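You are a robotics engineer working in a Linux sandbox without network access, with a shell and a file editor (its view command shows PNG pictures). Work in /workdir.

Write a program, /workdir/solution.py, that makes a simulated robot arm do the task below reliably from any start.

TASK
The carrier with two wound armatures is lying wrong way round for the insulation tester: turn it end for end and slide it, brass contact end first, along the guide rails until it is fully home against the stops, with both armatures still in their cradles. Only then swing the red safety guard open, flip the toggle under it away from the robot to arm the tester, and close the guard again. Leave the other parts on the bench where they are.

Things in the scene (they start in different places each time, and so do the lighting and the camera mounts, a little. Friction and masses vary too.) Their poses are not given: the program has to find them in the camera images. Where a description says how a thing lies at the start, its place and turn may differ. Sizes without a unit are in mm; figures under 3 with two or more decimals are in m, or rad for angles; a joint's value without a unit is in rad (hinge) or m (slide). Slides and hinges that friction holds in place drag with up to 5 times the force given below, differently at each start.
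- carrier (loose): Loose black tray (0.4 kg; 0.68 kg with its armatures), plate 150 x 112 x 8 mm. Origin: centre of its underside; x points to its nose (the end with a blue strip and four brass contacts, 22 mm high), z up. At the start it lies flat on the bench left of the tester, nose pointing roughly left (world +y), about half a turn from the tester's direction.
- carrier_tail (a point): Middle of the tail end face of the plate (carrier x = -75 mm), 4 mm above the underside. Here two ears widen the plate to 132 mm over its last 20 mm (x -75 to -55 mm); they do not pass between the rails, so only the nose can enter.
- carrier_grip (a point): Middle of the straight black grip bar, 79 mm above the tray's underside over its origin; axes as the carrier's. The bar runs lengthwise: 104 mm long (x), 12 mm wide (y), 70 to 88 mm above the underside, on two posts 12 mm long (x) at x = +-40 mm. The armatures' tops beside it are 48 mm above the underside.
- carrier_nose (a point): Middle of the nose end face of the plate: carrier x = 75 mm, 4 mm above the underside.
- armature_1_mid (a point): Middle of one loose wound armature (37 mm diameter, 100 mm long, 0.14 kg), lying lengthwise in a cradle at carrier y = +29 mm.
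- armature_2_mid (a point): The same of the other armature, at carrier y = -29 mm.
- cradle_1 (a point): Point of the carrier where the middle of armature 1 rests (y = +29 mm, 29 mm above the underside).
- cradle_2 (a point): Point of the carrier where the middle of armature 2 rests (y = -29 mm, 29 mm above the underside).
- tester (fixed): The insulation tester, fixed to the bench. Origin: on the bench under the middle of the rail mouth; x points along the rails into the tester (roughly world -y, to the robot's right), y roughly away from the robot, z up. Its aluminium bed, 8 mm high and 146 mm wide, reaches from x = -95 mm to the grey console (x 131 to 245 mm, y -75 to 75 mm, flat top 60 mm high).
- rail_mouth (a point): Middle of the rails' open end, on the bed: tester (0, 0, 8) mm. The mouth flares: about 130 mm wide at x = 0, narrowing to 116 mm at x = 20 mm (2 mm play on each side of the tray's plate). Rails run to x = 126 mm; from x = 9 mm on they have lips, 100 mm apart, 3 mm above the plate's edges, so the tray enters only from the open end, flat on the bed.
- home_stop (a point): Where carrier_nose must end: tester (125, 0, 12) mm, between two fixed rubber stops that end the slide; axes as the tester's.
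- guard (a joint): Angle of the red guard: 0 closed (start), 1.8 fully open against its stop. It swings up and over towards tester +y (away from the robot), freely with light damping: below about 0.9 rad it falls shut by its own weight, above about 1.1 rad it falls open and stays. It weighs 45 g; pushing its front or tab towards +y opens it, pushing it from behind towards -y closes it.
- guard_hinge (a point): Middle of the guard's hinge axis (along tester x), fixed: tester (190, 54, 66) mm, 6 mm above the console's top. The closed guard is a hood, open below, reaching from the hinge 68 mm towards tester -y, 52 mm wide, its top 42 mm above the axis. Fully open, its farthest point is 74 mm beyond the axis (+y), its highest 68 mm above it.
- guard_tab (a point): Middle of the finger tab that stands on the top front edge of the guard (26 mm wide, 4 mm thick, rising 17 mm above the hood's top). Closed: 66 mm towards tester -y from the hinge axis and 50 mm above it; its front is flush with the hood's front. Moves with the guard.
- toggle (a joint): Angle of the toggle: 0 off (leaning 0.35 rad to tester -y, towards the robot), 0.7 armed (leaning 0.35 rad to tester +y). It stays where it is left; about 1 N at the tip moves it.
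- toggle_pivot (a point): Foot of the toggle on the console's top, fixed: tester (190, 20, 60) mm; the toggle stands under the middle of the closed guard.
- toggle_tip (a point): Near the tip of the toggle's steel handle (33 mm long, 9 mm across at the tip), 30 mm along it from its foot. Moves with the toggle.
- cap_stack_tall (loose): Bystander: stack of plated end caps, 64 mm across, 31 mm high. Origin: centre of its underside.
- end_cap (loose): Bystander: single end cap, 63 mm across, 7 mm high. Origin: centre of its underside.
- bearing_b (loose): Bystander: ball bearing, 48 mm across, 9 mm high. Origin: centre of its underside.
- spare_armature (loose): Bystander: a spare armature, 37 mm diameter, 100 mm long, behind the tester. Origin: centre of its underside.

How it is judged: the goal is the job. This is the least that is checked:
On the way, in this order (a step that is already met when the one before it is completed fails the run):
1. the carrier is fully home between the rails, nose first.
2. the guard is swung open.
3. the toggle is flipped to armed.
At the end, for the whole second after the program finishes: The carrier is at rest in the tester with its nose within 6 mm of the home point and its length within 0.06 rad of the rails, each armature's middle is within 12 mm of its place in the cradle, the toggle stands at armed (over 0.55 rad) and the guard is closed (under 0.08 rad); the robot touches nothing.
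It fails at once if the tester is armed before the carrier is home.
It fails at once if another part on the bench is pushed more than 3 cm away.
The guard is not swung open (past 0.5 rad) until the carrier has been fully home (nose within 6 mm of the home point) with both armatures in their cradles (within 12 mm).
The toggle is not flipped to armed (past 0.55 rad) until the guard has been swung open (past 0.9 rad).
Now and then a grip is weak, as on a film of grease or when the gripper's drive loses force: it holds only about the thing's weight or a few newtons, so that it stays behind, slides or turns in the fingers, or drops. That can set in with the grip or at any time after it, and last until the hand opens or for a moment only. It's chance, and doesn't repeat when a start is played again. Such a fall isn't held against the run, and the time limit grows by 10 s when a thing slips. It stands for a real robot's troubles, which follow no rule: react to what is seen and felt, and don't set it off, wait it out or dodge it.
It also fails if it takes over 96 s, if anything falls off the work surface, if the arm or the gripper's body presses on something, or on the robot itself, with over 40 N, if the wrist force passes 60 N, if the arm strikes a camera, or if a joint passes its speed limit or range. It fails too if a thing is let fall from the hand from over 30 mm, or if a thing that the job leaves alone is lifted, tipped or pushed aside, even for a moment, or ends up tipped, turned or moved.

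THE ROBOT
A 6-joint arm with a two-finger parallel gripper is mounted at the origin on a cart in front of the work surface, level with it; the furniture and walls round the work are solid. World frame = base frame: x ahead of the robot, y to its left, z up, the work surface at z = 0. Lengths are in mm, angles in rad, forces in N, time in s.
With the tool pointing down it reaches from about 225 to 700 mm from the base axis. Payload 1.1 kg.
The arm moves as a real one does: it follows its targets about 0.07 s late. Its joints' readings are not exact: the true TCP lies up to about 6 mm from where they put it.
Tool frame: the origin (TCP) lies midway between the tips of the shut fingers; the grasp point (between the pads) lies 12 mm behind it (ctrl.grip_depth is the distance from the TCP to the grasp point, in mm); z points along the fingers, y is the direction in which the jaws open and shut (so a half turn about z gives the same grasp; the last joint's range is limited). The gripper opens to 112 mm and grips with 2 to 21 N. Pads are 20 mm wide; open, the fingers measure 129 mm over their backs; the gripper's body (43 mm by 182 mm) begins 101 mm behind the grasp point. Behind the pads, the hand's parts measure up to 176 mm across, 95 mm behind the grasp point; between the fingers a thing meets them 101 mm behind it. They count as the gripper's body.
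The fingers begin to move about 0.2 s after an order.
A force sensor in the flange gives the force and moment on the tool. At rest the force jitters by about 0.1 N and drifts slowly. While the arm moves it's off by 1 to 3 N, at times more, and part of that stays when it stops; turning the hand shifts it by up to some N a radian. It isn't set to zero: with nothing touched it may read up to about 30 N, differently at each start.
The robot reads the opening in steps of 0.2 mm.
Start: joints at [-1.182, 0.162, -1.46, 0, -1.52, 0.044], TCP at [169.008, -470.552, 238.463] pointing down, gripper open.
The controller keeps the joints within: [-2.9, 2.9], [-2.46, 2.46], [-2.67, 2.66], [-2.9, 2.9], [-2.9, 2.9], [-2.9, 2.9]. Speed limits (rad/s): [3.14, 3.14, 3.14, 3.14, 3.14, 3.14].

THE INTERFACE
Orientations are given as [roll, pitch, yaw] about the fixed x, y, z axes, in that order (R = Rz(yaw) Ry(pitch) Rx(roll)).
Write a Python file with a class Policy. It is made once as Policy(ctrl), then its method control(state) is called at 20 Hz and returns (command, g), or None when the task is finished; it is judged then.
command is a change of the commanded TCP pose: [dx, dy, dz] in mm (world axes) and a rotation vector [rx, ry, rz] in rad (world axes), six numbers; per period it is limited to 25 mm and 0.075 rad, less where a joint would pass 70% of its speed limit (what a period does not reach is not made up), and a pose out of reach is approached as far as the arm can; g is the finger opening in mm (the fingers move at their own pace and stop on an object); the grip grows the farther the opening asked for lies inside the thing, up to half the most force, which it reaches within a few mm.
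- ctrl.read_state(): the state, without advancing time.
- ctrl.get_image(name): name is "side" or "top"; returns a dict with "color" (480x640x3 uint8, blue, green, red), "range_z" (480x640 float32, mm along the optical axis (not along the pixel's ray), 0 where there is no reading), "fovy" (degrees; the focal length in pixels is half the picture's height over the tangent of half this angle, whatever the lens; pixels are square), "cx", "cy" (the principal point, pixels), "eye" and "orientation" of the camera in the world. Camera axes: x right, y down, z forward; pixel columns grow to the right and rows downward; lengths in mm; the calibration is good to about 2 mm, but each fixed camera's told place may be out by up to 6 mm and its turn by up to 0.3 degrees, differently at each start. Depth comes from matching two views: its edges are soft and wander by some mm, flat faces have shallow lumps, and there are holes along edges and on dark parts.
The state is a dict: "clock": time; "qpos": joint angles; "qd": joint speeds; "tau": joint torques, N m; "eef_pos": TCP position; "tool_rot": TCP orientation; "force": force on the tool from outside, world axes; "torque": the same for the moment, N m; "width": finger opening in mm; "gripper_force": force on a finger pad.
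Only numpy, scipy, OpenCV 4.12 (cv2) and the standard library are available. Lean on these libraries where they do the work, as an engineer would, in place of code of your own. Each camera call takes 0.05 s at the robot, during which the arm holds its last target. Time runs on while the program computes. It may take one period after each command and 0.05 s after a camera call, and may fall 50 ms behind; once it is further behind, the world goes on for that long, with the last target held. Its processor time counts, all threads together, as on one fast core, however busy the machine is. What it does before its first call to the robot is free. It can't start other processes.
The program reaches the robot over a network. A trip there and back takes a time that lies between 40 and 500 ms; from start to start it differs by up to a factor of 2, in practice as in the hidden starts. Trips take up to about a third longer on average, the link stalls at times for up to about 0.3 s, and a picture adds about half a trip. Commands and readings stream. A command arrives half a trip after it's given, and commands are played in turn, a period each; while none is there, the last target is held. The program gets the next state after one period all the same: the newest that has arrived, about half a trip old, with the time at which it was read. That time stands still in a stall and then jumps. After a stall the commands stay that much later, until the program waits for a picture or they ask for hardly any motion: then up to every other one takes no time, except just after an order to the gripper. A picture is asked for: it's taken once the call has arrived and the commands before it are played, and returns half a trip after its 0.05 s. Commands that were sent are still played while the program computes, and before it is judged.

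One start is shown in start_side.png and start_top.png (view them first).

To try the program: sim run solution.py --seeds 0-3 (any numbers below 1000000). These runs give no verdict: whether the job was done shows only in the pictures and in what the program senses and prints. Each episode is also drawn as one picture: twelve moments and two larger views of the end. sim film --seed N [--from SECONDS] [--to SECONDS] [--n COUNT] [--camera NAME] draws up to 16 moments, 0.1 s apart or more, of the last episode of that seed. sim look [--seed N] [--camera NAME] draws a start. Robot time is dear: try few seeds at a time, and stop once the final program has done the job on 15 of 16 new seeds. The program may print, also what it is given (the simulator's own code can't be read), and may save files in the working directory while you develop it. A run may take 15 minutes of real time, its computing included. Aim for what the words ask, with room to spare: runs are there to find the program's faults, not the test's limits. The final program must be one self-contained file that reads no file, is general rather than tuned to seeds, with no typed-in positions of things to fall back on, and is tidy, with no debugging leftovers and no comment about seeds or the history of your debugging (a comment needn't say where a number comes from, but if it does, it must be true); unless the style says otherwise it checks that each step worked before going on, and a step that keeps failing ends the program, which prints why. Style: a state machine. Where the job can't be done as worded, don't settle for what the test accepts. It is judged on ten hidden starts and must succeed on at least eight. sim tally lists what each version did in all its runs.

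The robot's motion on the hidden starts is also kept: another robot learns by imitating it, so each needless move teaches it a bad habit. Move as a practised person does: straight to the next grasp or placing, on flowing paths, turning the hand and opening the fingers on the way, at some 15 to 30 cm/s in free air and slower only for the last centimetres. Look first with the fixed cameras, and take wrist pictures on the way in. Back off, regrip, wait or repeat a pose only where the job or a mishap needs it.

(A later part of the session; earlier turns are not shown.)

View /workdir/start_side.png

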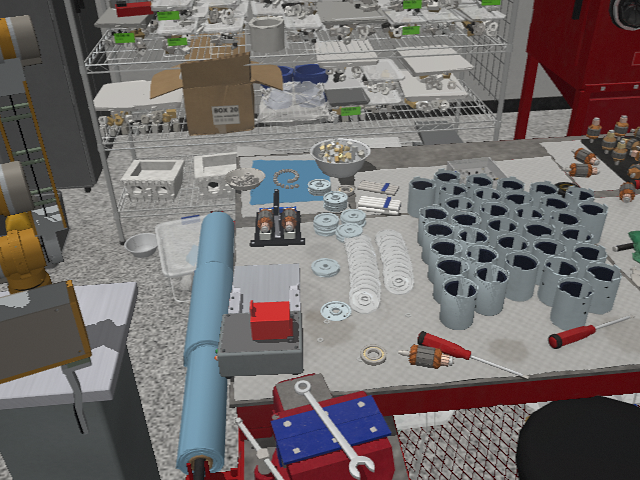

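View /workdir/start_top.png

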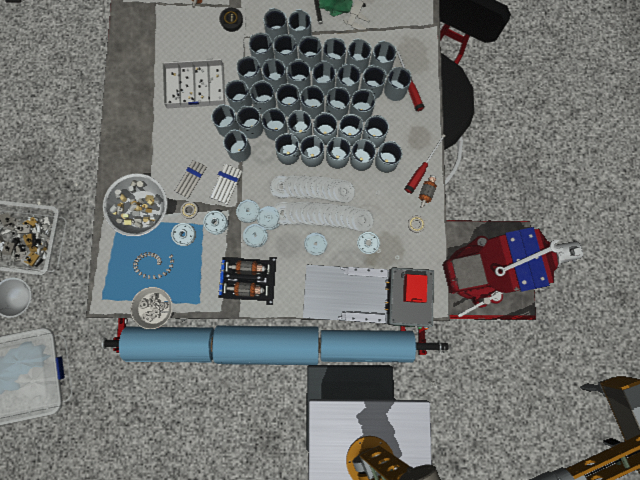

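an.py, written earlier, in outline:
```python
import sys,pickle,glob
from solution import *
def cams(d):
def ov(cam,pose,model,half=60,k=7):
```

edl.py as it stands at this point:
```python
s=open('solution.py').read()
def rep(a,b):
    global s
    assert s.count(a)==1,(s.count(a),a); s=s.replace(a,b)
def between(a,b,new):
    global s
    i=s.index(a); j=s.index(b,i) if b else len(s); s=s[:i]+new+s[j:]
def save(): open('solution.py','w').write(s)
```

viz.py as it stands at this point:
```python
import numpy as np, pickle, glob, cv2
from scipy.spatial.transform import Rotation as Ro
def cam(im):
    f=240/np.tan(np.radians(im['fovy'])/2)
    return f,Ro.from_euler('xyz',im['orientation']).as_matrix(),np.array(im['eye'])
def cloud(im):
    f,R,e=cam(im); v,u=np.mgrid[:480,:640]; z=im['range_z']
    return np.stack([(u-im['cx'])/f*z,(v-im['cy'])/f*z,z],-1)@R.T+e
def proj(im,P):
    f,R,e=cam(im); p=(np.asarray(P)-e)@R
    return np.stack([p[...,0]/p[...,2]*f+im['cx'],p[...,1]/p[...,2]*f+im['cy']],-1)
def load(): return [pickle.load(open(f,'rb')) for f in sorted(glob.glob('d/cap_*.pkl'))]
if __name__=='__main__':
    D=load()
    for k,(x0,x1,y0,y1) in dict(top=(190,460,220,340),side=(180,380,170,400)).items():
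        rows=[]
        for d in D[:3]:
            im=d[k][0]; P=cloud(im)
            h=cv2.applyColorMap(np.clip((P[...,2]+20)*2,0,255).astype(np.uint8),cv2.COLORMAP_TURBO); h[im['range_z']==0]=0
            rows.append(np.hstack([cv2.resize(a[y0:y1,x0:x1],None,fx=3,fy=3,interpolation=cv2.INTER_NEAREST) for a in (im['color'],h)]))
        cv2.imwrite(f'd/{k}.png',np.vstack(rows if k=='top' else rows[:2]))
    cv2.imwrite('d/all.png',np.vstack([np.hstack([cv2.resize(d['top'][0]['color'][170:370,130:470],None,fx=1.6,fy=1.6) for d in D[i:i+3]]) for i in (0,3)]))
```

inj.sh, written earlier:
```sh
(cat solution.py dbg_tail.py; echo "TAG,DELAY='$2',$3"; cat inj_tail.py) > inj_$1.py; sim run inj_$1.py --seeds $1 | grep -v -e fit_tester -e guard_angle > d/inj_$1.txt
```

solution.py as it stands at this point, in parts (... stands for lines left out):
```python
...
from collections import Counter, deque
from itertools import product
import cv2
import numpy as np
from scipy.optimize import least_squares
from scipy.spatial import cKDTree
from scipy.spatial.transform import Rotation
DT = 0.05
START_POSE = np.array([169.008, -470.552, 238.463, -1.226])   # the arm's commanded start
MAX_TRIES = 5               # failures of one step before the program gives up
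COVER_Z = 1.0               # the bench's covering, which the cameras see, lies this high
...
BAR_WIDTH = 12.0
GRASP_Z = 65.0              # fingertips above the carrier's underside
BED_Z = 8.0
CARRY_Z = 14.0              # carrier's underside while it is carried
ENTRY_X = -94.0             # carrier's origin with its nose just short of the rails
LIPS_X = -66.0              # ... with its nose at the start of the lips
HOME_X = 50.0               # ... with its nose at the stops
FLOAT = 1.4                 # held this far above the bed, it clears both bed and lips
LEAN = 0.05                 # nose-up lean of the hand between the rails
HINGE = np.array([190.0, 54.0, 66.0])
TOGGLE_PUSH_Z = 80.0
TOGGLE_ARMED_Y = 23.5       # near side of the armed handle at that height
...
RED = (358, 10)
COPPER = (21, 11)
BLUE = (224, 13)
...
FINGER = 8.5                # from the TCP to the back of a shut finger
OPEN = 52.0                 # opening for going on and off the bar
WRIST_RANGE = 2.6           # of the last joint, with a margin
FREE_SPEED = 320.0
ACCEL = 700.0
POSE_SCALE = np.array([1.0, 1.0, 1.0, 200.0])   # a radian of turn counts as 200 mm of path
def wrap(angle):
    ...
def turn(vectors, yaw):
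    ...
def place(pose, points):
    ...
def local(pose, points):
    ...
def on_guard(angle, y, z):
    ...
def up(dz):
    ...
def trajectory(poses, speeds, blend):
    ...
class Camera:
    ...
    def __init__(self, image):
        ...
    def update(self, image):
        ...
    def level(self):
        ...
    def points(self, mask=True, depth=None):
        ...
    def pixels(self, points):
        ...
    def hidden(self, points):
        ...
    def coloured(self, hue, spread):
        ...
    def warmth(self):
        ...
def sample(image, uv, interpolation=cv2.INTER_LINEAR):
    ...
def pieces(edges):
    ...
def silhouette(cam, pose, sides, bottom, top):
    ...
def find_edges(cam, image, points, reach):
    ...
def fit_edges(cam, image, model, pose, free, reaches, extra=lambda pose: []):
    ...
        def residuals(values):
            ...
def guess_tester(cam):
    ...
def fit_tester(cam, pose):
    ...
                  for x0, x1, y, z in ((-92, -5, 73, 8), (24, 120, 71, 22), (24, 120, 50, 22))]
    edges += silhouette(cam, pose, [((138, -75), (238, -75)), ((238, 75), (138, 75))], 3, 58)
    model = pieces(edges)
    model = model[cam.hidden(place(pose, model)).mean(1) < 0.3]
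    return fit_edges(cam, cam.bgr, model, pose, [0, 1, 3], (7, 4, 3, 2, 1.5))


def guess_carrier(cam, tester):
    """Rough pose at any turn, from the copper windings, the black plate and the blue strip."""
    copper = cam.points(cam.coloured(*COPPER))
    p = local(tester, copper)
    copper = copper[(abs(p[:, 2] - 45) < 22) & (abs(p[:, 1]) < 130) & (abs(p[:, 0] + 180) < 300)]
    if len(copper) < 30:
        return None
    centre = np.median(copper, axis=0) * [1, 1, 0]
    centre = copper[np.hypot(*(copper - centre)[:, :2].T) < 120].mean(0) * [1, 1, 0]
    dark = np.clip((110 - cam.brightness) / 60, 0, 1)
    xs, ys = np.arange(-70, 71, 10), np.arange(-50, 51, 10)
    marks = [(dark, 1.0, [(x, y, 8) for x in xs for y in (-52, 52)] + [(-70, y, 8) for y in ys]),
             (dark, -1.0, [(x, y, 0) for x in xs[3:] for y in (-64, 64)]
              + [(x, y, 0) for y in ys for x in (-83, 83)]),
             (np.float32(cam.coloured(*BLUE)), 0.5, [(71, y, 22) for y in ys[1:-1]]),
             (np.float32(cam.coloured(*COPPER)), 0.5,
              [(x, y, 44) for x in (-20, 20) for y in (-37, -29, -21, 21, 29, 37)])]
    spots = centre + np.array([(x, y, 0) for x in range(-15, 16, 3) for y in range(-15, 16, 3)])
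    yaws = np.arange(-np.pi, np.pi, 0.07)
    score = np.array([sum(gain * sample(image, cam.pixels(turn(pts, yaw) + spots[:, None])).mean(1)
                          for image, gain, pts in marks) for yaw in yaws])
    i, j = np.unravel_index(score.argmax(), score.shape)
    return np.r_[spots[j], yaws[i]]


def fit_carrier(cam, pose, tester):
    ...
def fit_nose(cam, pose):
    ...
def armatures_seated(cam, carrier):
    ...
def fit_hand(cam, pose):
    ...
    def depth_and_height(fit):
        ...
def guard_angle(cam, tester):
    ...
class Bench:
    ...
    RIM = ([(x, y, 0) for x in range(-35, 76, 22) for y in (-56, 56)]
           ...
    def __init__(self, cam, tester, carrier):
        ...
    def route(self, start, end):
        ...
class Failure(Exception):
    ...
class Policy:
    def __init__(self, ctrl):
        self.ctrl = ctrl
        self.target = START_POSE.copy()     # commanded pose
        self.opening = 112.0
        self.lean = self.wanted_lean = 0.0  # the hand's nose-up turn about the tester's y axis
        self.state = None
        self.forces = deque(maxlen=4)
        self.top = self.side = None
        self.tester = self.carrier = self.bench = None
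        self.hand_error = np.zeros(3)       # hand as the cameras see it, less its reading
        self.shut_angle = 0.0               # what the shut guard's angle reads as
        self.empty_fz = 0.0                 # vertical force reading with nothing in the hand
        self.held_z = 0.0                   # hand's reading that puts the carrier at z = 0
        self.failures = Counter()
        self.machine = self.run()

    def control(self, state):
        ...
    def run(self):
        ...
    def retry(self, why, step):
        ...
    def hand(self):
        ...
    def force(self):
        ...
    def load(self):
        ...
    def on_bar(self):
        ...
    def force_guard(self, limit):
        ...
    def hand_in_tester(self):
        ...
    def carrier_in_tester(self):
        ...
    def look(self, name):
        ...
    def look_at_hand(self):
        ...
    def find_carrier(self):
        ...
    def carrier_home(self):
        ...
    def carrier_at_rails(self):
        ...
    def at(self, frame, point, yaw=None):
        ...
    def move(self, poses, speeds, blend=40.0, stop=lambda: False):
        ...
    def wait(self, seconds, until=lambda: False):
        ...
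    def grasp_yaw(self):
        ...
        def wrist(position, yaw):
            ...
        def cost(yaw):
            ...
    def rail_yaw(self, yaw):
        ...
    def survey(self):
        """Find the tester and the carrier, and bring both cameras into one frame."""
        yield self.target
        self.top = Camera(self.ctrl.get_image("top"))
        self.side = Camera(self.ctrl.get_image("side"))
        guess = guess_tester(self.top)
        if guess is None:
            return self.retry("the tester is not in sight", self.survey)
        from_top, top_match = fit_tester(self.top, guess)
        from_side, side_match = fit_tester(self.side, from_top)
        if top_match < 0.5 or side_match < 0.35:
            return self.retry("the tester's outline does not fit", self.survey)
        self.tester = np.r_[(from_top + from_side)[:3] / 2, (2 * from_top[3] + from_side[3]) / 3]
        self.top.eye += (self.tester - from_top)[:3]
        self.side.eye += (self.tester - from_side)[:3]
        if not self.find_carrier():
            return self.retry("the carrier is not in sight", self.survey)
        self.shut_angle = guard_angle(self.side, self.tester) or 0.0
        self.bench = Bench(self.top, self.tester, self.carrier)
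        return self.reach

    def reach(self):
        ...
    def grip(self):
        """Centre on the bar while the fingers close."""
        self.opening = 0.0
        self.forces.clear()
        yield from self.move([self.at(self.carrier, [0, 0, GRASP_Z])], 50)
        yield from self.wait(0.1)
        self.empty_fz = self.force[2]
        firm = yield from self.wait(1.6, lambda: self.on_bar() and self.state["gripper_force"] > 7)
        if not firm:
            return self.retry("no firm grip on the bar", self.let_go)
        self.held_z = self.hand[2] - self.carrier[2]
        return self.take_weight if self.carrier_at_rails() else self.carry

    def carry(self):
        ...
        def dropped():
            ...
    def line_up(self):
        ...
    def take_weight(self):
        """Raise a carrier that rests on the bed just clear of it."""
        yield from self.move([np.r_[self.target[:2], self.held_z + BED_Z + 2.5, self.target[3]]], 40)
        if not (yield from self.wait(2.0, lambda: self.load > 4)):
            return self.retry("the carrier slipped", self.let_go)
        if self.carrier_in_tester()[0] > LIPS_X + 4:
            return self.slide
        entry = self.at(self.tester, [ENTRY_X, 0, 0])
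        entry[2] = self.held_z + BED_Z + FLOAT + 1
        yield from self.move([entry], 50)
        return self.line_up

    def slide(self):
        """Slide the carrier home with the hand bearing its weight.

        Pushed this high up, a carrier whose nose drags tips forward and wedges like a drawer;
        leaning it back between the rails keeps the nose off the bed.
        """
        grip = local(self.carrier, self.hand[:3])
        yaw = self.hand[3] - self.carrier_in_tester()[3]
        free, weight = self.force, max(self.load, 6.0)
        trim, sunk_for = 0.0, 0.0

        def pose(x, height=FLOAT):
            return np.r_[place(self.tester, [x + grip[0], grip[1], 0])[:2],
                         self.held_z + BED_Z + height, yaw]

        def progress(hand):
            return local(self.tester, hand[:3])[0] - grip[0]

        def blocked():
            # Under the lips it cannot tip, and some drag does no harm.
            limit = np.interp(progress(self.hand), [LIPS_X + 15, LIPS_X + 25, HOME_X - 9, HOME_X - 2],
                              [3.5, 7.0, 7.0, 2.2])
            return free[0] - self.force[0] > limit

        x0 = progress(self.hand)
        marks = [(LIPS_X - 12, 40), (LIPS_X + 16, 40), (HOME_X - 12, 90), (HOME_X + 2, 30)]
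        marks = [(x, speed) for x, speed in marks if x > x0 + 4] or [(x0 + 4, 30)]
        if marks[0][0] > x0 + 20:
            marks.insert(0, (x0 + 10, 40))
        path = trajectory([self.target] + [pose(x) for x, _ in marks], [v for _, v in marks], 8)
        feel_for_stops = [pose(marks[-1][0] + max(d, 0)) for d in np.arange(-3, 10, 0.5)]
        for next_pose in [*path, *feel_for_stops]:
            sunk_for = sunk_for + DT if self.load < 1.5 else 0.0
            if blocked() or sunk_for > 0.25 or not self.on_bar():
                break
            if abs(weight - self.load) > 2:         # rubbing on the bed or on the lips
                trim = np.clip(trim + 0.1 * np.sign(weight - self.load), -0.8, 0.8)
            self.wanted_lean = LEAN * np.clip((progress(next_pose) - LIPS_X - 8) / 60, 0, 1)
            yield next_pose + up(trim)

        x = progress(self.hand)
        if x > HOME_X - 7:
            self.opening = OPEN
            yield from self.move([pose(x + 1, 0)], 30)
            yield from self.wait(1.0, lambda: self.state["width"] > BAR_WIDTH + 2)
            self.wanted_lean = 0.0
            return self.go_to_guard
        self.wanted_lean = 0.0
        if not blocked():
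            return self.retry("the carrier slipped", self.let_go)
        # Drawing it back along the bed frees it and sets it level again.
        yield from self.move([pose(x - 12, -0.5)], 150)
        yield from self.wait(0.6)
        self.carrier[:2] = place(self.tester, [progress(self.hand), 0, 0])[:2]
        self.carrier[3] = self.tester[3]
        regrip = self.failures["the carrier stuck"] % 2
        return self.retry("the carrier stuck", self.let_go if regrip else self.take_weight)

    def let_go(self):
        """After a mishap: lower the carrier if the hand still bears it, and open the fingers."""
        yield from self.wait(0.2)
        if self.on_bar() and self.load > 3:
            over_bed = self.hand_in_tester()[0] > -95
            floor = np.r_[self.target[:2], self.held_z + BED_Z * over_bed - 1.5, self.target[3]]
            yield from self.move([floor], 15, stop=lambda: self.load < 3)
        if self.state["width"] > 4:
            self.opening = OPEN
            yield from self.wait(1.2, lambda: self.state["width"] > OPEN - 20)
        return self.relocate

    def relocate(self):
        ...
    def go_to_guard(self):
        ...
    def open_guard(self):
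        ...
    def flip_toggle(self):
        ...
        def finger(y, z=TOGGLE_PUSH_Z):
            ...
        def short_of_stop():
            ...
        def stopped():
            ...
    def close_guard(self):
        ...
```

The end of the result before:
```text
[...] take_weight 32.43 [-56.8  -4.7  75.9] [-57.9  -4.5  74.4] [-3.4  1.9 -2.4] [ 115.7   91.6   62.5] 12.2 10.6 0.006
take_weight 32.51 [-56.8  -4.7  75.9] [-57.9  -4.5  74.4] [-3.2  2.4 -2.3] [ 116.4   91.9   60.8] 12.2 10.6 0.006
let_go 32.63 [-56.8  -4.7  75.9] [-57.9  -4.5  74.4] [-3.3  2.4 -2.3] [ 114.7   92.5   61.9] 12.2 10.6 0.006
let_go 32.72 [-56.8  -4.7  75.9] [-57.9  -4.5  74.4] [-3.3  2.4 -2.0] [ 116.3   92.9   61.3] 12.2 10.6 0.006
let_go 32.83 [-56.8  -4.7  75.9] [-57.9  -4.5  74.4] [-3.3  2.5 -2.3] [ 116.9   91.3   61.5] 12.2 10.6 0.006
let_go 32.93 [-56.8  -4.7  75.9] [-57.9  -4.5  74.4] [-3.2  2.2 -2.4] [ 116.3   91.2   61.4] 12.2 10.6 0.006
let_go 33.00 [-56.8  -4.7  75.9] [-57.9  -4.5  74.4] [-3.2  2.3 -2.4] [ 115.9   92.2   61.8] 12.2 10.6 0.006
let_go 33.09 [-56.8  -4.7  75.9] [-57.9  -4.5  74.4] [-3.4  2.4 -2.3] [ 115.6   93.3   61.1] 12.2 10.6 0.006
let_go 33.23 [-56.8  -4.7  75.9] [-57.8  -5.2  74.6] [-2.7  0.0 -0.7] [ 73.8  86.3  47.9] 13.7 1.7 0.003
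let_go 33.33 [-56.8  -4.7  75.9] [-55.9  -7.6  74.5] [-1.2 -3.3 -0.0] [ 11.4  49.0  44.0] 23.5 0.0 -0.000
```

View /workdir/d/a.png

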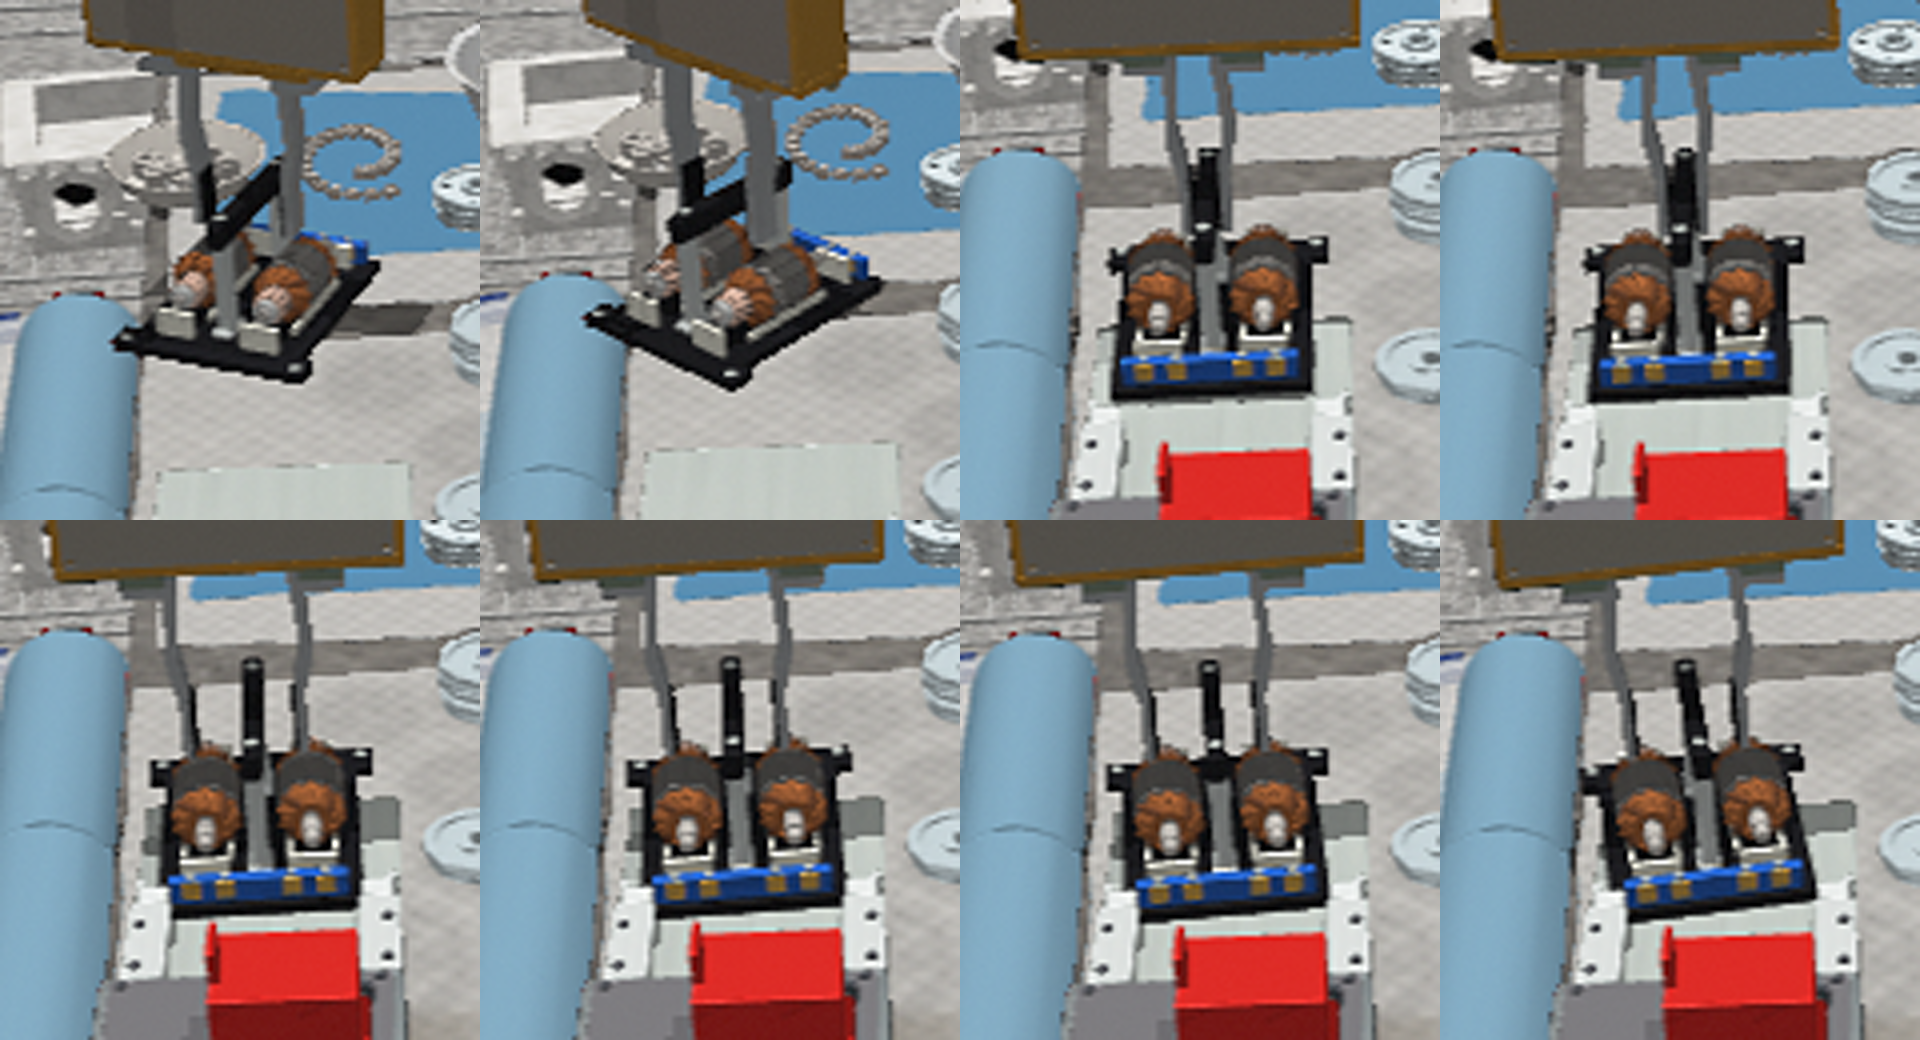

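```bash
cd /workdir; cat > an11.py <<'E'
from an import *
import solution as S
fe=S.fit_edges; last={}
def w(cam,im,model,*a,**k):
    r=fe(cam,im,model,*a,**k); last['m']=place(r[0],model); return r
S.fit_edges=w
d=pickle.load(open(sys.argv[1],'rb')); t=Camera(d['ims'][0][2]); s=Camera(d['ims'][1][2])
a,m=fit_tester(t,guess_tester(t)); A=ov(t,np.r_[place(a,[80,0,0]),0],last['m'],75,6); b,m2=fit_tester(s,a); B=ov(s,np.r_[place(a,[80,0,30]),0],last['m'],75,6)
print(a,m,b,m2,(a-b)[3]); cv2.imwrite('d/a.png',np.hstack([A,B]))
E
python3 an11.py d/r_3216.pkl
```

View /workdir/d/a.png

```text
[444.51 112.78   0.    -1.62] 0.8958333333333334 [442.24 109.25   0.    -1.59] 0.6923076923076923 -0.028080308700067613
```

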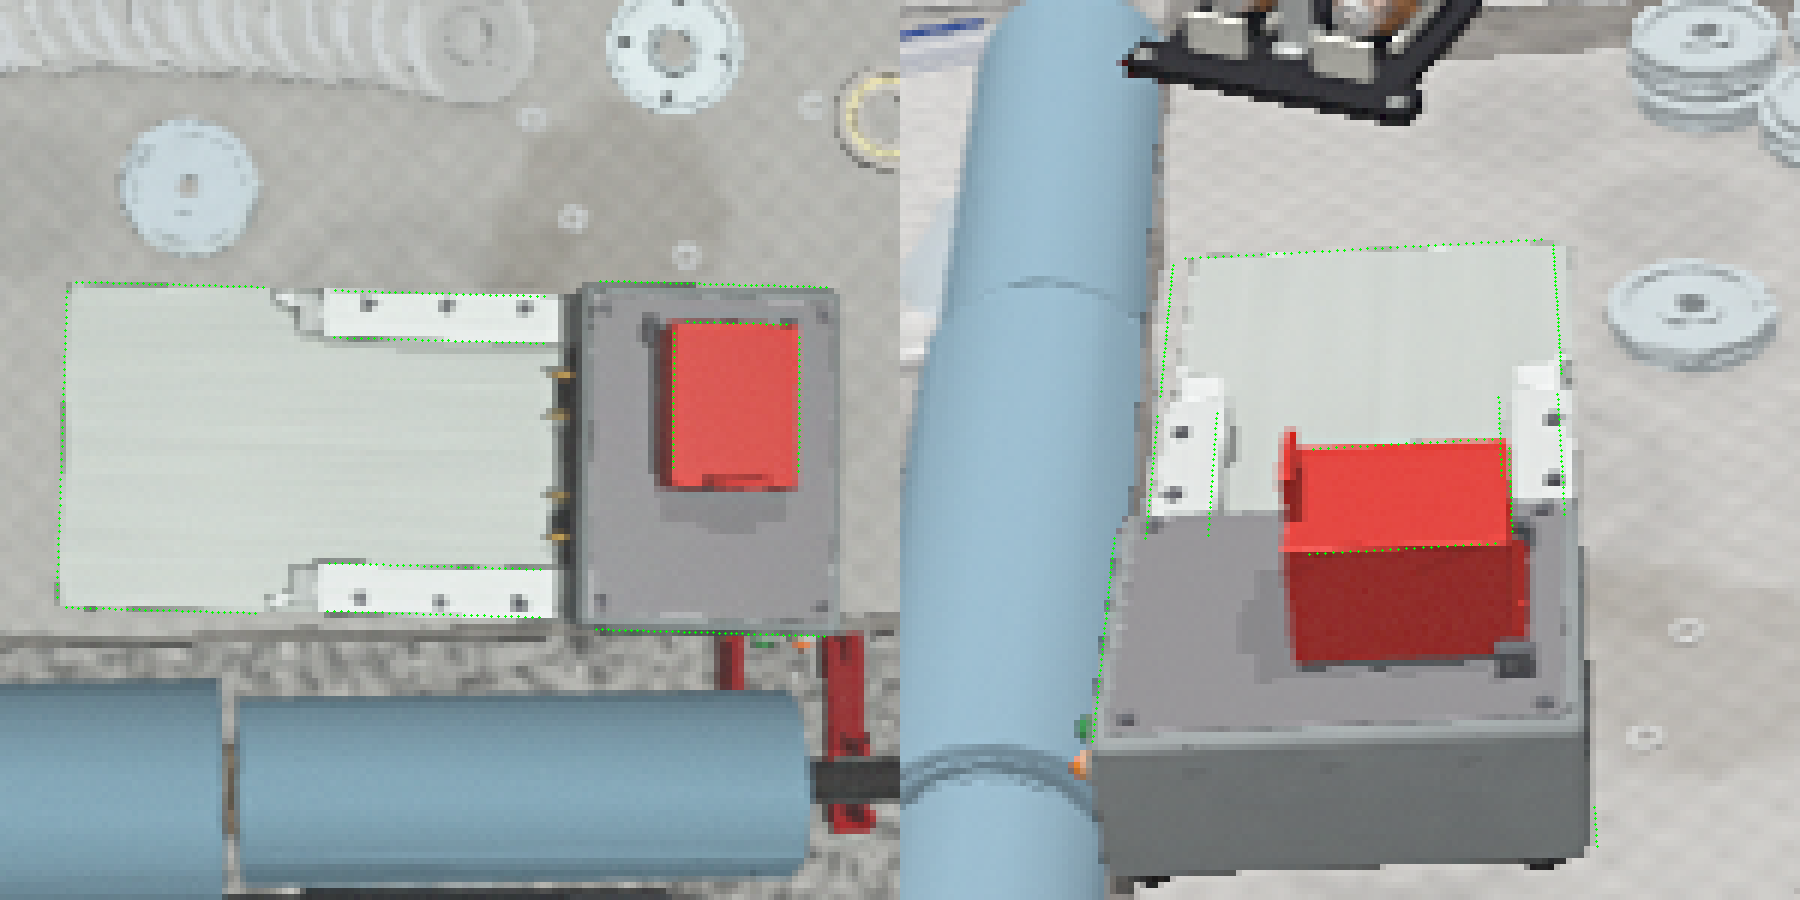

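```bash
cd /workdir; python3 - <<'E'
from edl import *
rep('''def guess_carrier(''','''def fit_screws(cam, pose, search):
    """The tester's position from the dark screws on its bright rails; None if too few show."""
    spots = cv2.morphologyEx(np.log(cam.brightness + 10), cv2.MORPH_BLACKHAT, np.ones((5, 5)))
    screws = np.array([(x, y, 22.5) for x in (40, 75, 110) for y in (-65, 65)])
    screws = screws[~cam.hidden(place(pose, screws))]
    steps = np.arange(-search, search + 1.0)
    shifts = np.array([(x, y, 0) for x in steps for y in steps])
    # A round spot is much darker than the darkest of its surroundings; a line is not.
    ring = cv2.getStructuringElement(cv2.MORPH_ELLIPSE, (9, 9))
    ring[2:-2, 2:-2] = 0
    alone = np.clip(spots - cv2.dilate(spots, ring), 0, 0.5)
    score = sample(cv2.blur(alone, (2, 2)), cam.pixels(place(pose, screws + shifts[:, None]))).sum(1)
    pose = np.r_[place(pose, shifts[score.argmax()]), pose[3]]

    errors = []
    window = np.mgrid[-2:3, -2:3].reshape(2, -1).T
    for screw in place(pose, screws):
        uv = np.round(cam.pixels(screw)).astype(int) + window
        dark = spots[uv[:, 1], uv[:, 0]]
        if dark.max() > 0.2:
            centre = np.average(uv, axis=0, weights=np.maximum(dark - 0.3 * dark.max(), 0))
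            ray = cam.rot @ np.r_[(centre - cam.centre) / cam.focal, 1]
            errors.append(cam.eye + ray * (screw[2] - cam.eye[2]) / ray[2] - screw)
    errors = [e for e in errors if np.linalg.norm(e - np.median(errors, axis=0)) < 2.5]
    return pose + np.r_[np.mean(errors, axis=0), 0] if len(errors) >= 3 else None


def guess_carrier(''')
save()
E
cat > an12.py <<'E'
from an import *
from viz import load
D=[(d['top'][0],d['side'][0]) for d in load()]+[(lambda d:(d['ims'][0][2],d['ims'][1][2]))(pickle.load(open(f,'rb'))) for f in sorted(glob.glob('d/r_*'))]
N=['cap']*26+sorted(glob.glob('d/r_*'))
for (a,b),n in zip(D,N):
    t=Camera(a); s=Camera(b); T=fit_tester(t,guess_tester(t))[0]; S,m=fit_tester(s,T); T2=fit_screws(t,T,3); S2=fit_screws(s,T,16)
    if T2 is None or S2 is None: print(n,'NONE',T2,S2); continue
    C=fit_carrier(t,guess_carrier(t,T),T)[0]; C2=fit_carrier(s,C+S2-T2,T)[0]
    print(n,local(T,T2[:3])[:2],local(S,S2[:3])[:2],'%.2f %.3f'%(m,S[3]-T[3]),turn((C2-C-S2+T2)[:3],-T[3])[:2])
E
python3 an12.py
```

```text
Traceback (most recent call last):
  File "/workdir/an12.py", line 6, in <module>
    t=Camera(a); s=Camera(b); T=fit_tester(t,guess_tester(t))[0]; S,m=fit_tester(s,T); T2=fit_screws(t,T,3); S2=fit_screws(s,T,16)
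                                                                                          ~~~~~~~~~~^^^^^^^
  File "/workdir/solution.py", line 268, in fit_screws
    screws = screws[~cam.hidden(place(pose, screws))]
                     ~~~~~~~~~~^^^^^^^^^^^^^^^^^^^^^
  File "/workdir/solution.py", line 163, in hidden
    seen = sample(self.depth, self.pixels(points), cv2.INTER_NEAREST)
  File "/workdir/solution.py", line 176, in sample
    return cv2.remap(image, uv.astype(np.float32), None, interpolation,
           ~~~~~~~~~^^^^^^^^^^^^^^^^^^^^^^^^^^^^^^^^^^^^^^^^^^^^^^^^^^^
cv2.error: OpenCV(4.12.0) /io/opencv/modules/imgproc/src/imgwarp.cpp:1821: error: (-215:Assertion failed) ((map1.type() == CV_32FC2 || map1.type() == CV_16SC2) && map2.empty()) || (map1.type() == CV_32FC1 && map2.type() == CV_32FC1) in function 'remap'
```

```bash
cd /workdir; sed -i 's/screws = screws\[~cam.hidden(place(pose, screws))\]/screws = screws[~cam.hidden(place(pose, [screws]))[0]]/' solution.py; python3 an12.py
```

```text
cap [ 0.85 -0.75] [-0.19  0.28] 0.88 0.006 [-1.43 -1.41]
cap [ 0.73 -0.24] [-0.51  0.01] 0.81 -0.000 [-0.24  0.84]
cap [-0.51 -0.07] [-0.4  -1.05] 0.90 -0.012 [-1.46  1.51]
cap [-0.05 -0.3 ] [-0.6  -0.37] 0.82 -0.003 [ 0.19 -0.08]
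cap [-0.37 -0.42] [-1.29  1.27] 0.74 0.013 [-0.68 -2.41]
cap [-0.04 -0.04] [-0.54  1.24] 0.77 0.009 [-0.78 -2.19]
cap [ 0.13 -0.85] [-1.7   1.07] 0.84 0.011 [ 0.23 -3.02]
cap [-0.03 -0.01] [-1.43  1.57] 0.71 0.009 [-1.66  1.3 ]
cap [-0.02  0.71] [-0.9   1.61] 0.77 0.006 [ 1.25 -0.9 ]
cap [ 0.87 -0.86] [-0.4  -0.62] 0.87 -0.006 [-0.51 -0.5 ]
cap [-0.06 -0.01] [-1.37  1.47] 0.77 0.010 [-1.73  0.07]
cap [-0.53 -0.16] [ 0.82 -0.58] 0.78 -0.008 [ 0.95 -2.36]
cap [0.42 0.21] [-0.21 -0.05] 0.91 -0.006 [0.41 1.04]
cap [0.05 0.52] [-0.87  2.07] 0.79 0.007 [-0.32  0.11]
cap [-0.4  -1.12] [-0.41 -0.18] 0.72 -0.003 [ 0.56 -2.76]
cap [-0.13 -0.3 ] [-0.28  1.21] 0.77 0.009 [-0.05  0.23]
cap [ 0.49 -0.23] [-0.99  0.02] 0.88 -0.003 [-0.78  0.67]
cap [-0.06 -0.13] [0.55 0.49] 0.73 0.001 [-0.62 -0.8 ]
cap [0.19 0.21] [-0.76  0.27] 0.88 -0.002 [-0.19  0.91]
cap [ 0.33 -0.42] [-0.59  1.76] 0.81 0.005 [-0.06 -0.9 ]
cap [-0.36 -0.18] [-0.24  1.04] 0.80 0.007 [-0.59 -0.29]
cap [-0.26  0.29] [-0.2   1.92] 0.84 0.008 [0.25 1.2 ]
cap [ 0.14 -1.56] [-0.8   0.29] 0.79 0.005 [-0.49 -4.48]
cap [0.89 0.38] [-1.54  0.84] 0.95 0.005 [-0.43 -1.69]
cap [-0.5   0.82] [-1.33  0.79] 0.81 -0.000 [-1.19  1.  ]
cap [0.81 0.47] [-0.7  1.4] 0.80 0.008 [-0.54  0.1 ]
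d/r_14714.pkl [-0.35 -0.41] [-0.85  1.32] 0.74 0.014 [-0.3  -2.36]
d/r_1821.pkl [ 0.75 -0.24] [-0.27  0.04] 0.79 0.000 [0.25 0.72]
d/r_2799.pkl [-0.07 -0.06] [-0.59  1.46] 0.80 0.010 [-0.84 -2.25]
d/r_280.pkl [0.25 0.18] [-0.66  0.16] 0.83 -0.003 [-2.    0.38]
d/r_3216.pkl [-0.04 -0.37] [-1.24  4.75] 0.69 0.028 [-1.78 -1.53]
d/r_3487.pkl [-0.25  0.15] [-0.08  1.73] 0.86 0.008 [-1.27  0.43]
d/r_4223.pkl [-0.86  0.05] [-1.2  -0.01] 0.98 0.002 [ 0.88 -0.75]
d/r_488.pkl [ 0.86 -0.75] [0.1  0.29] 0.86 0.006 [-0.7  -1.31]
d/r_5200.pkl [-0.71 -0.21] [-0.81  0.66] 0.78 0.003 [-1.53 -2.67]
d/r_5885.pkl [-0.55 -0.06] [-0.2  -0.98] 0.88 -0.012 [-0.92  1.54]
d/r_6441.pkl [-0.07  0.02] [-1.22  0.17] 0.87 -0.000 [-3.4   2.37]
d/r_6456.pkl [-0.08 -0.09] [-1.16  2.73] 0.80 0.013 [-1.22 -3.09]
d/r_6515.pkl [-0.01 -0.2 ] [-0.47 -0.39] 0.83 -0.003 [ 0.42 -0.06]
d/r_9726.pkl [0.56 0.17] [-0.28  0.19] 0.78 0.001 [ 1.38 -2.54]
```

```bash
cd /workdir; python3 - <<'E'
from edl import *
between('        from_top, top_match','        self.top.eye +=','''        from_top, match = fit_tester(self.top, guess)
        if match < 0.5:
            return self.retry("the tester's outline does not fit", self.survey)
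        from_top = fit_screws(self.top, from_top, 3)
        from_side = None if from_top is None else fit_screws(self.side, from_top, 18)
        if from_side is None:
            return self.retry("the rails' screws are not in sight", self.survey)
        self.tester = (from_top + from_side) / 2
''')
rep('''        from_top = fit_screws(self.top, from_top, 3)
        from_side = None if from_top is None else fit_screws(self.side, from_top, 18)
        if from_side is None:
            return self.retry("the rails' screws are not in sight", self.survey)
''','''        from_top = fit_screws(self.top, from_top, 3)
        from_side = fit_screws(self.side, from_top, 18)
''')
rep('''"""The tester's position from the dark screws on its bright rails; None if too few show."""''','''"""The tester's position from the dark screws on its rails; its outline if too few show."""''')
rep('''    pose = np.r_[place(pose, shifts[score.argmax()]), pose[3]]

    errors = []
    window = np.mgrid[-2:3, -2:3].reshape(2, -1).T
    for screw in place(pose, screws):''','''    rough = np.r_[place(pose, shifts[score.argmax()]), pose[3]]

    errors = []
    window = np.mgrid[-2:3, -2:3].reshape(2, -1).T
    for screw in place(rough, screws):''')
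rep('''    return pose + np.r_[np.mean(errors, axis=0), 0] if len(errors) >= 3 else None
''','''    if len(errors) < 3:
        return np.r_[fit_tester(cam, pose)[0][:3], pose[3]]
    return rough + np.r_[np.mean(errors, axis=0), 0]
''')
rep('''        self.held_z = self.hand[2] - self.carrier[2]
''','''        self.held_z = self.hand[2] - self.carrier[2]
        yield np.r_[self.hand[:2], self.target[2:]]     # give way to where the bar really is
''')
rep('''        self.held_z = 0.0 ''','''        self.rail_offset = 0.0              # the rails' middle as felt, along the tester's y
        self.held_z = 0.0 ''')
rep('''[x + grip[0], grip[1], 0])[:2],''','''[x + grip[0], grip[1] + self.rail_offset, 0])[:2],''')
rep('(LIPS_X + 16, 40)','(LIPS_X + 26, 45)')
between('        # Drawing it back','    def let_go','''        # Whatever it met has pushed the hand towards the rails' middle.
        aside = local(self.tester, self.hand[:3])[1] - grip[1] - self.rail_offset
        self.rail_offset = np.clip(self.rail_offset + aside, -4, 4)
        # Drawing it back along the bed frees it and sets it level again.
        yield from self.move([pose(x - 12, -0.5)], 150)
        yield from self.wait(0.6)
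        self.carrier[:2] = place(self.tester, [progress(self.hand), self.rail_offset, 0])[:2]
        self.carrier[3] = self.tester[3]
        regrip = self.failures["the carrier stuck"] == 2
        return self.retry("the carrier stuck", self.let_go if regrip else self.take_weight)

''')
rep('''        if self.carrier_in_tester()[0] > LIPS_X + 4:
            return self.slide
        entry = self.at(self.tester, [ENTRY_X, 0, 0])
        entry[2] = self.held_z + BED_Z + FLOAT + 1
        yield from self.move([entry], 50)
''','''        x = self.carrier_in_tester()[0]
        if x > LIPS_X + 20:
            return self.slide
        entry = self.at(self.tester, [ENTRY_X, self.rail_offset, 0])
        entry[2] = self.held_z + BED_Z + FLOAT + 1
        yield from self.move([entry], 50)
''')
rep('''        x = self.carrier_in_tester()[0]
        if x > LIPS_X + 20:''','''        if self.carrier_in_tester()[0] > LIPS_X + 20:''')
rep('''        if not (yield from self.wait(2.0, lambda: self.load > 4)):
''','''        yield from self.wait(1.2, lambda: self.load > 4)
        if self.load < 1.5 or not self.on_bar():
''')
save()
E
sh inj.sh 13 carry 0.0 & sh inj.sh 14 line_up 0.1 & sh inj.sh 15 slide 0.6 & sh inj.sh 16 slide 2.2 & wait; cat d/inj_{13,14,15,16}.txt | grep -v -e fit_ -e drawn
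```

```text
seed 13: ran (32.67 s, 0.49 s of it while the program computed)
  peaks (forces smoothed over 0.04 s; joint_speed as a share of its limit): {'wrist_N': 13.05, 'joint_speed': 0.35}
  printed:
      0.0 survey
      0.0 reach [0. 0. 0.] C [-285.83  -23.87    0.    273.6 ] H [ 593.69 -248.61  235.46] load -8.0
      5.6 grip [ 0.74 -1.87  1.63] C [-285.83  -23.87    0.    273.6 ] H [-283.65  -23.29   66.29] load -8.3
      6.4 carry [ 0.74 -1.87  1.63] C [-285.83  -23.87    0.    273.6 ] H [-285.79  -25.85   64.71] load 0.1
        route 14.0 [-11.45  24.1   -3.79   0.34]
    7.6 s: the carrier slipped; trying again.
      7.6 let_go [ 0.74 -1.87  1.63] C [-285.83  -23.87    0.    273.6 ] H [-272.99  -25.46   80.11] load 1.9
      8.4 relocate [ 0.74 -1.87  1.63] C [-285.83  -23.87    0.    273.6 ] H [-263.03  -24.87   78.76] load 0.3
     10.4 reach [ 0.74 -1.87  1.63] C [-271.47  -23.31    0.    254.1 ] H [-32.28 -29.92 175.73] load -0.3
     12.8 grip [ 0.52 -1.44  1.35] C [-271.47  -23.31    0.    254.1 ] H [-271.58  -23.84   64.52] load -0.3
     13.8 carry [ 0.52 -1.44  1.35] C [-271.47  -23.31    0.    254.1 ] H [-272.14  -24.9    64.45] load -0.6
        route 14.0 [-11.41  22.39  -3.69   0.32]
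     16.5 line_up [ 0.52 -1.44  1.35] C [-271.47  -23.31    0.    254.1 ] H [-102.13   -3.5    79.12] load 6.3
     17.2 slide [-0.33 -2.17  1.73] C [-96.37   0.24  11.28  -0.2 ] H [-92.92  -0.47  75.99] load 6.3
     20.6 go_to_guard [-0.33 -2.17  1.73] C [-96.37   0.24  11.28  -0.2 ] H [57.95  0.94 74.78] load 2.4
     22.7 open_guard [-0.33 -2.17  1.73] C [50.98 -0.01  8.    0.18] H [190.26 -33.18  99.38] load -0.2
     25.3 flip_toggle [-2.01 -3.03  1.69] C [50.98 -0.01  8.    0.18] H [190.99  85.76 158.88] load 0.6
     27.6 close_guard [-2.01 -3.03  1.69] C [50.98 -0.01  8.    0.18] H [190.78  15.06  79.63] load -5.3
    Done: carrier home, tester armed, guard shut.
    d/r_3216.pkl
1 run
seed 14: ran (36.2 s, 0.44 s of it while the program computed)
  peaks (forces smoothed over 0.04 s; joint_speed as a share of its limit): {'wrist_N': 11.85, 'joint_speed': 0.38}
  printed:
      0.0 survey
      0.0 reach [0. 0. 0.] C [-225.94   29.44    0.   -306.9 ] H [ 562.   -324.89  235.46] load 3.4
      5.7 grip [ 0.25 -0.36 -1.4 ] C [-225.94   29.44    0.   -306.9 ] H [-225.66   29.29   63.26] load 3.7
      6.5 carry [ 0.25 -0.36 -1.4 ] C [-225.94   29.44    0.   -306.9 ] H [-225.11   29.15   63.31] load -0.5
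        route 14.0 [-7.15 16.64 -3.27  0.4 ]
      9.6 line_up [ 0.25 -0.36 -1.4 ] C [-225.94   29.44    0.   -306.9 ] H [-99.18  -1.07  79.1 ] load 6.6
    10.3 s: the carrier has sunk onto the bed; trying again.
     10.3 take_weight [-1.3  -2.9  -1.33] C [-88.31   0.29  12.85  -0.21] H [-91.56  -0.28  76.53] load -0.1
     11.8 line_up [-1.3  -2.9  -1.33] C [-88.31   0.29  12.85  -0.21] H [-91.65  -1.59  79.13] load 2.0
    12.5 s: the carrier has sunk onto the bed; trying again.
     12.5 take_weight [-0.43  0.   -0.79] C [-85.43   0.44  10.76   0.23] H [-97.24   0.07  79.71] load -0.1
    13.8 s: the carrier slipped; trying again.
     13.8 let_go [-0.43  0.   -0.79] C [-85.43   0.44  10.76   0.23] H [-97.13   0.12  81.55] load 1.3
     14.6 relocate [-0.43  0.   -0.79] C [-85.43   0.44  10.76   0.23] H [-96.48   7.36  85.03] load 0.3
     16.8 reach [-0.43  0.   -0.79] C [-86.84   1.25   8.     0.43] H [134.08 -30.12 175.2 ] load -0.5
     19.0 grip [-0.53 -1.57 -0.87] C [-86.84   1.25   8.     0.43] H [-85.42   0.89  72.76] load -0.1
     19.9 carry [-0.53 -1.57 -0.87] C [-86.84   1.25   8.     0.43] H [-86.23   0.33  72.44] load 0.2
        route 14.0 [ 0.12 -0.97 -0.69  0.  ]
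     20.3 line_up [-0.53 -1.57 -0.87] C [-86.84   1.25   8.     0.43] H [-85.57  -1.34  72.76] load 7.2
     21.2 slide [ 0.68 -0.25 -0.01] C [-100.32    2.82   12.29    0.04] H [-95.19   1.53  77.14] load 6.7
     24.6 go_to_guard [ 0.68 -0.25 -0.01] C [-100.32    2.82   12.29    0.04] H [55.77 -0.14 76.31] load 2.0
     26.4 open_guard [ 0.68 -0.25 -0.01] C [49.79 -1.43  8.    0.55] H [190.69 -33.39  99.22] load -0.3
     28.9 flip_toggle [-1.11 -2.43 -0.21] C [49.79 -1.43  8.    0.55] H [191.04  85.62 158.73] load 0.6
     31.1 close_guard [-1.11 -2.43 -0.21] C [49.79 -1.43  8.    0.55] H [190.77  15.64  79.77] load -5.9
    Done: carrier home, tester armed, guard shut.
    d/r_8042.pkl
1 run
seed 15: ran (35.08 s, 0.37 s of it while the program computed)
  peaks (forces smoothed over 0.04 s; joint_speed as a share of its limit): {'wrist_N': 10.99, 'joint_speed': 0.39}
  printed:
      0.0 survey
      0.0 reach [0. 0. 0.] C [-223.1     5.31    0.    310.9 ] H [ 598.16 -224.77  235.46] load -5.6
      5.4 grip [ 4.36 -5.02  0.09] C [-223.1     5.31    0.    310.9 ] H [-218.32    9.82   64.77] load -6.6
      6.2 carry [ 4.36 -5.02  0.09] C [-223.1     5.31    0.    310.9 ] H [-223.08    4.86   64.  ] load 0.1
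        route 14.0 [-31.88   0.    -3.52   0.  ]
     10.1 line_up [ 4.36 -5.02  0.09] C [-223.1     5.31    0.    310.9 ] H [-110.39   -9.49   78.88] load 7.1
     10.8 slide [ 3.05 -4.25  0.51] C [-97.29  -0.17  11.91  -0.12] H [-94.88  -1.21  75.95] load 7.4
    12.4 s: the carrier slipped; trying again.
     12.4 let_go [ 3.05 -4.25  0.51] C [-97.29  -0.17  11.91  -0.12] H [-43.45   0.36  75.05] load -0.2
     13.3 relocate [ 3.05 -4.25  0.51] C [-97.29  -0.17  11.91  -0.12] H [-13.32  -3.4   73.66] load -0.1
     15.2 reach [ 3.05 -4.25  0.51] C [-59.14   1.07   8.    -0.61] H [190.13 -30.01 176.11] load -0.3
     17.6 grip [ 2.79 -3.04 -0.63] C [-59.14   1.07   8.    -0.61] H [-60.31   0.7   71.66] load 0.4
     18.3 take_weight [ 2.79 -3.04 -0.63] C [-59.14   1.07   8.    -0.61] H [-56.26  -0.12  71.91] load 0.8
     19.5 line_up [ 2.79 -3.04 -0.63] C [-59.14   1.07   8.    -0.61] H [-84.36  -0.32  74.35] load 7.3
     20.2 slide [ 3.48 -2.92 -0.06] C [-101.25    1.06   10.6    -0.22] H [-93.33   0.54  75.04] load 7.2
     23.5 go_to_guard [ 3.48 -2.92 -0.06] C [-101.25    1.06   10.6    -0.22] H [59.31  0.85 75.58] load 3.0
     25.3 open_guard [ 3.48 -2.92 -0.06] C [51.23 -0.67  8.   -0.56] H [190.63 -33.56  99.61] load 0.0
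     27.9 flip_toggle [ 0.83 -2.96 -0.65] C [51.23 -0.67  8.   -0.56] H [190.25  84.74 158.34] load 0.3
     30.0 close_guard [ 0.83 -2.96 -0.65] C [51.23 -0.67  8.   -0.56] H [190.05  14.28  79.46] load -4.3
    Done: carrier home, tester armed, guard shut.
    d/r_2784.pkl
1 run
seed 16: ran (33.37 s, 0.38 s of it while the program computed)
  peaks (forces smoothed over 0.04 s; joint_speed as a share of its limit): {'wrist_N': 11.87, 'joint_speed': 0.37}
  printed:
      0.0 survey
      0.0 reach [0. 0. 0.] C [-299.16   43.3     0.   -265.29] H [ 578.46 -235.05  235.46] load -7.8
      5.6 grip [-0.93 -8.95 -0.53] C [-299.16   43.3     0.   -265.29] H [-290.32   42.5    64.13] load -7.7
      6.4 carry [-0.93 -8.95 -0.53] C [-299.16   43.3     0.   -265.29] H [-299.56   41.33   64.71] load -0.2
        route 14.0 [-56.91  25.3   -3.79   0.91]
    9.6 s: the carrier slipped; trying again.
      9.6 let_go [-0.93 -8.95 -0.53] C [-299.16   43.3     0.   -265.29] H [-161.36   -9.89   93.48] load -5.7
     10.4 relocate [-0.93 -8.95 -0.53] C [-299.16   43.3     0.   -265.29] H [-152.63  -21.86   84.14] load 0.4
     12.2 reach [-0.93 -8.95 -0.53] C [-164.65   15.22    0.56  161.14] H [ 78.42 -30.08 175.56] load -0.1
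     14.6 grip [-0.93 -8.95 -0.53] C [-164.65   15.22    0.56  161.14] H [-164.47   14.93   65.4 ] load -0.2
     15.3 carry [-0.93 -8.95 -0.53] C [-164.65   15.22    0.56  161.14] H [-164.03   15.13   65.37] load -0.3
        route 14.0 [-29.41   8.61  -3.62  -0.  ]
     18.1 line_up [-0.93 -8.95 -0.53] C [-164.65   15.22    0.56  161.14] H [-94.21  -3.05  77.57] load 5.7
     18.7 slide [-3.22 -9.27 -0.41] C [-93.14  -1.02  10.22  -0.23] H [-93.37  -1.56  75.19] load 5.7
     22.1 go_to_guard [-3.22 -9.27 -0.41] C [-93.14  -1.02  10.22  -0.23] H [52.8   0.44 74.04] load -0.6
     23.9 open_guard [-3.22 -9.27 -0.41] C [47.02 -0.26  8.    0.19] H [190.71 -33.4   99.43] load -1.2
     26.3 flip_toggle [-4.45 -6.72 -0.67] C [47.02 -0.26  8.    0.19] H [187.55  86.02 158.68] load -0.2
     28.4 close_guard [-4.45 -6.72 -0.67] C [47.02 -0.26  8.    0.19] H [190.63  14.28  79.53] load -4.9
    Done: carrier home, tester armed, guard shut.
    d/r_7170.pkl
1 run
```

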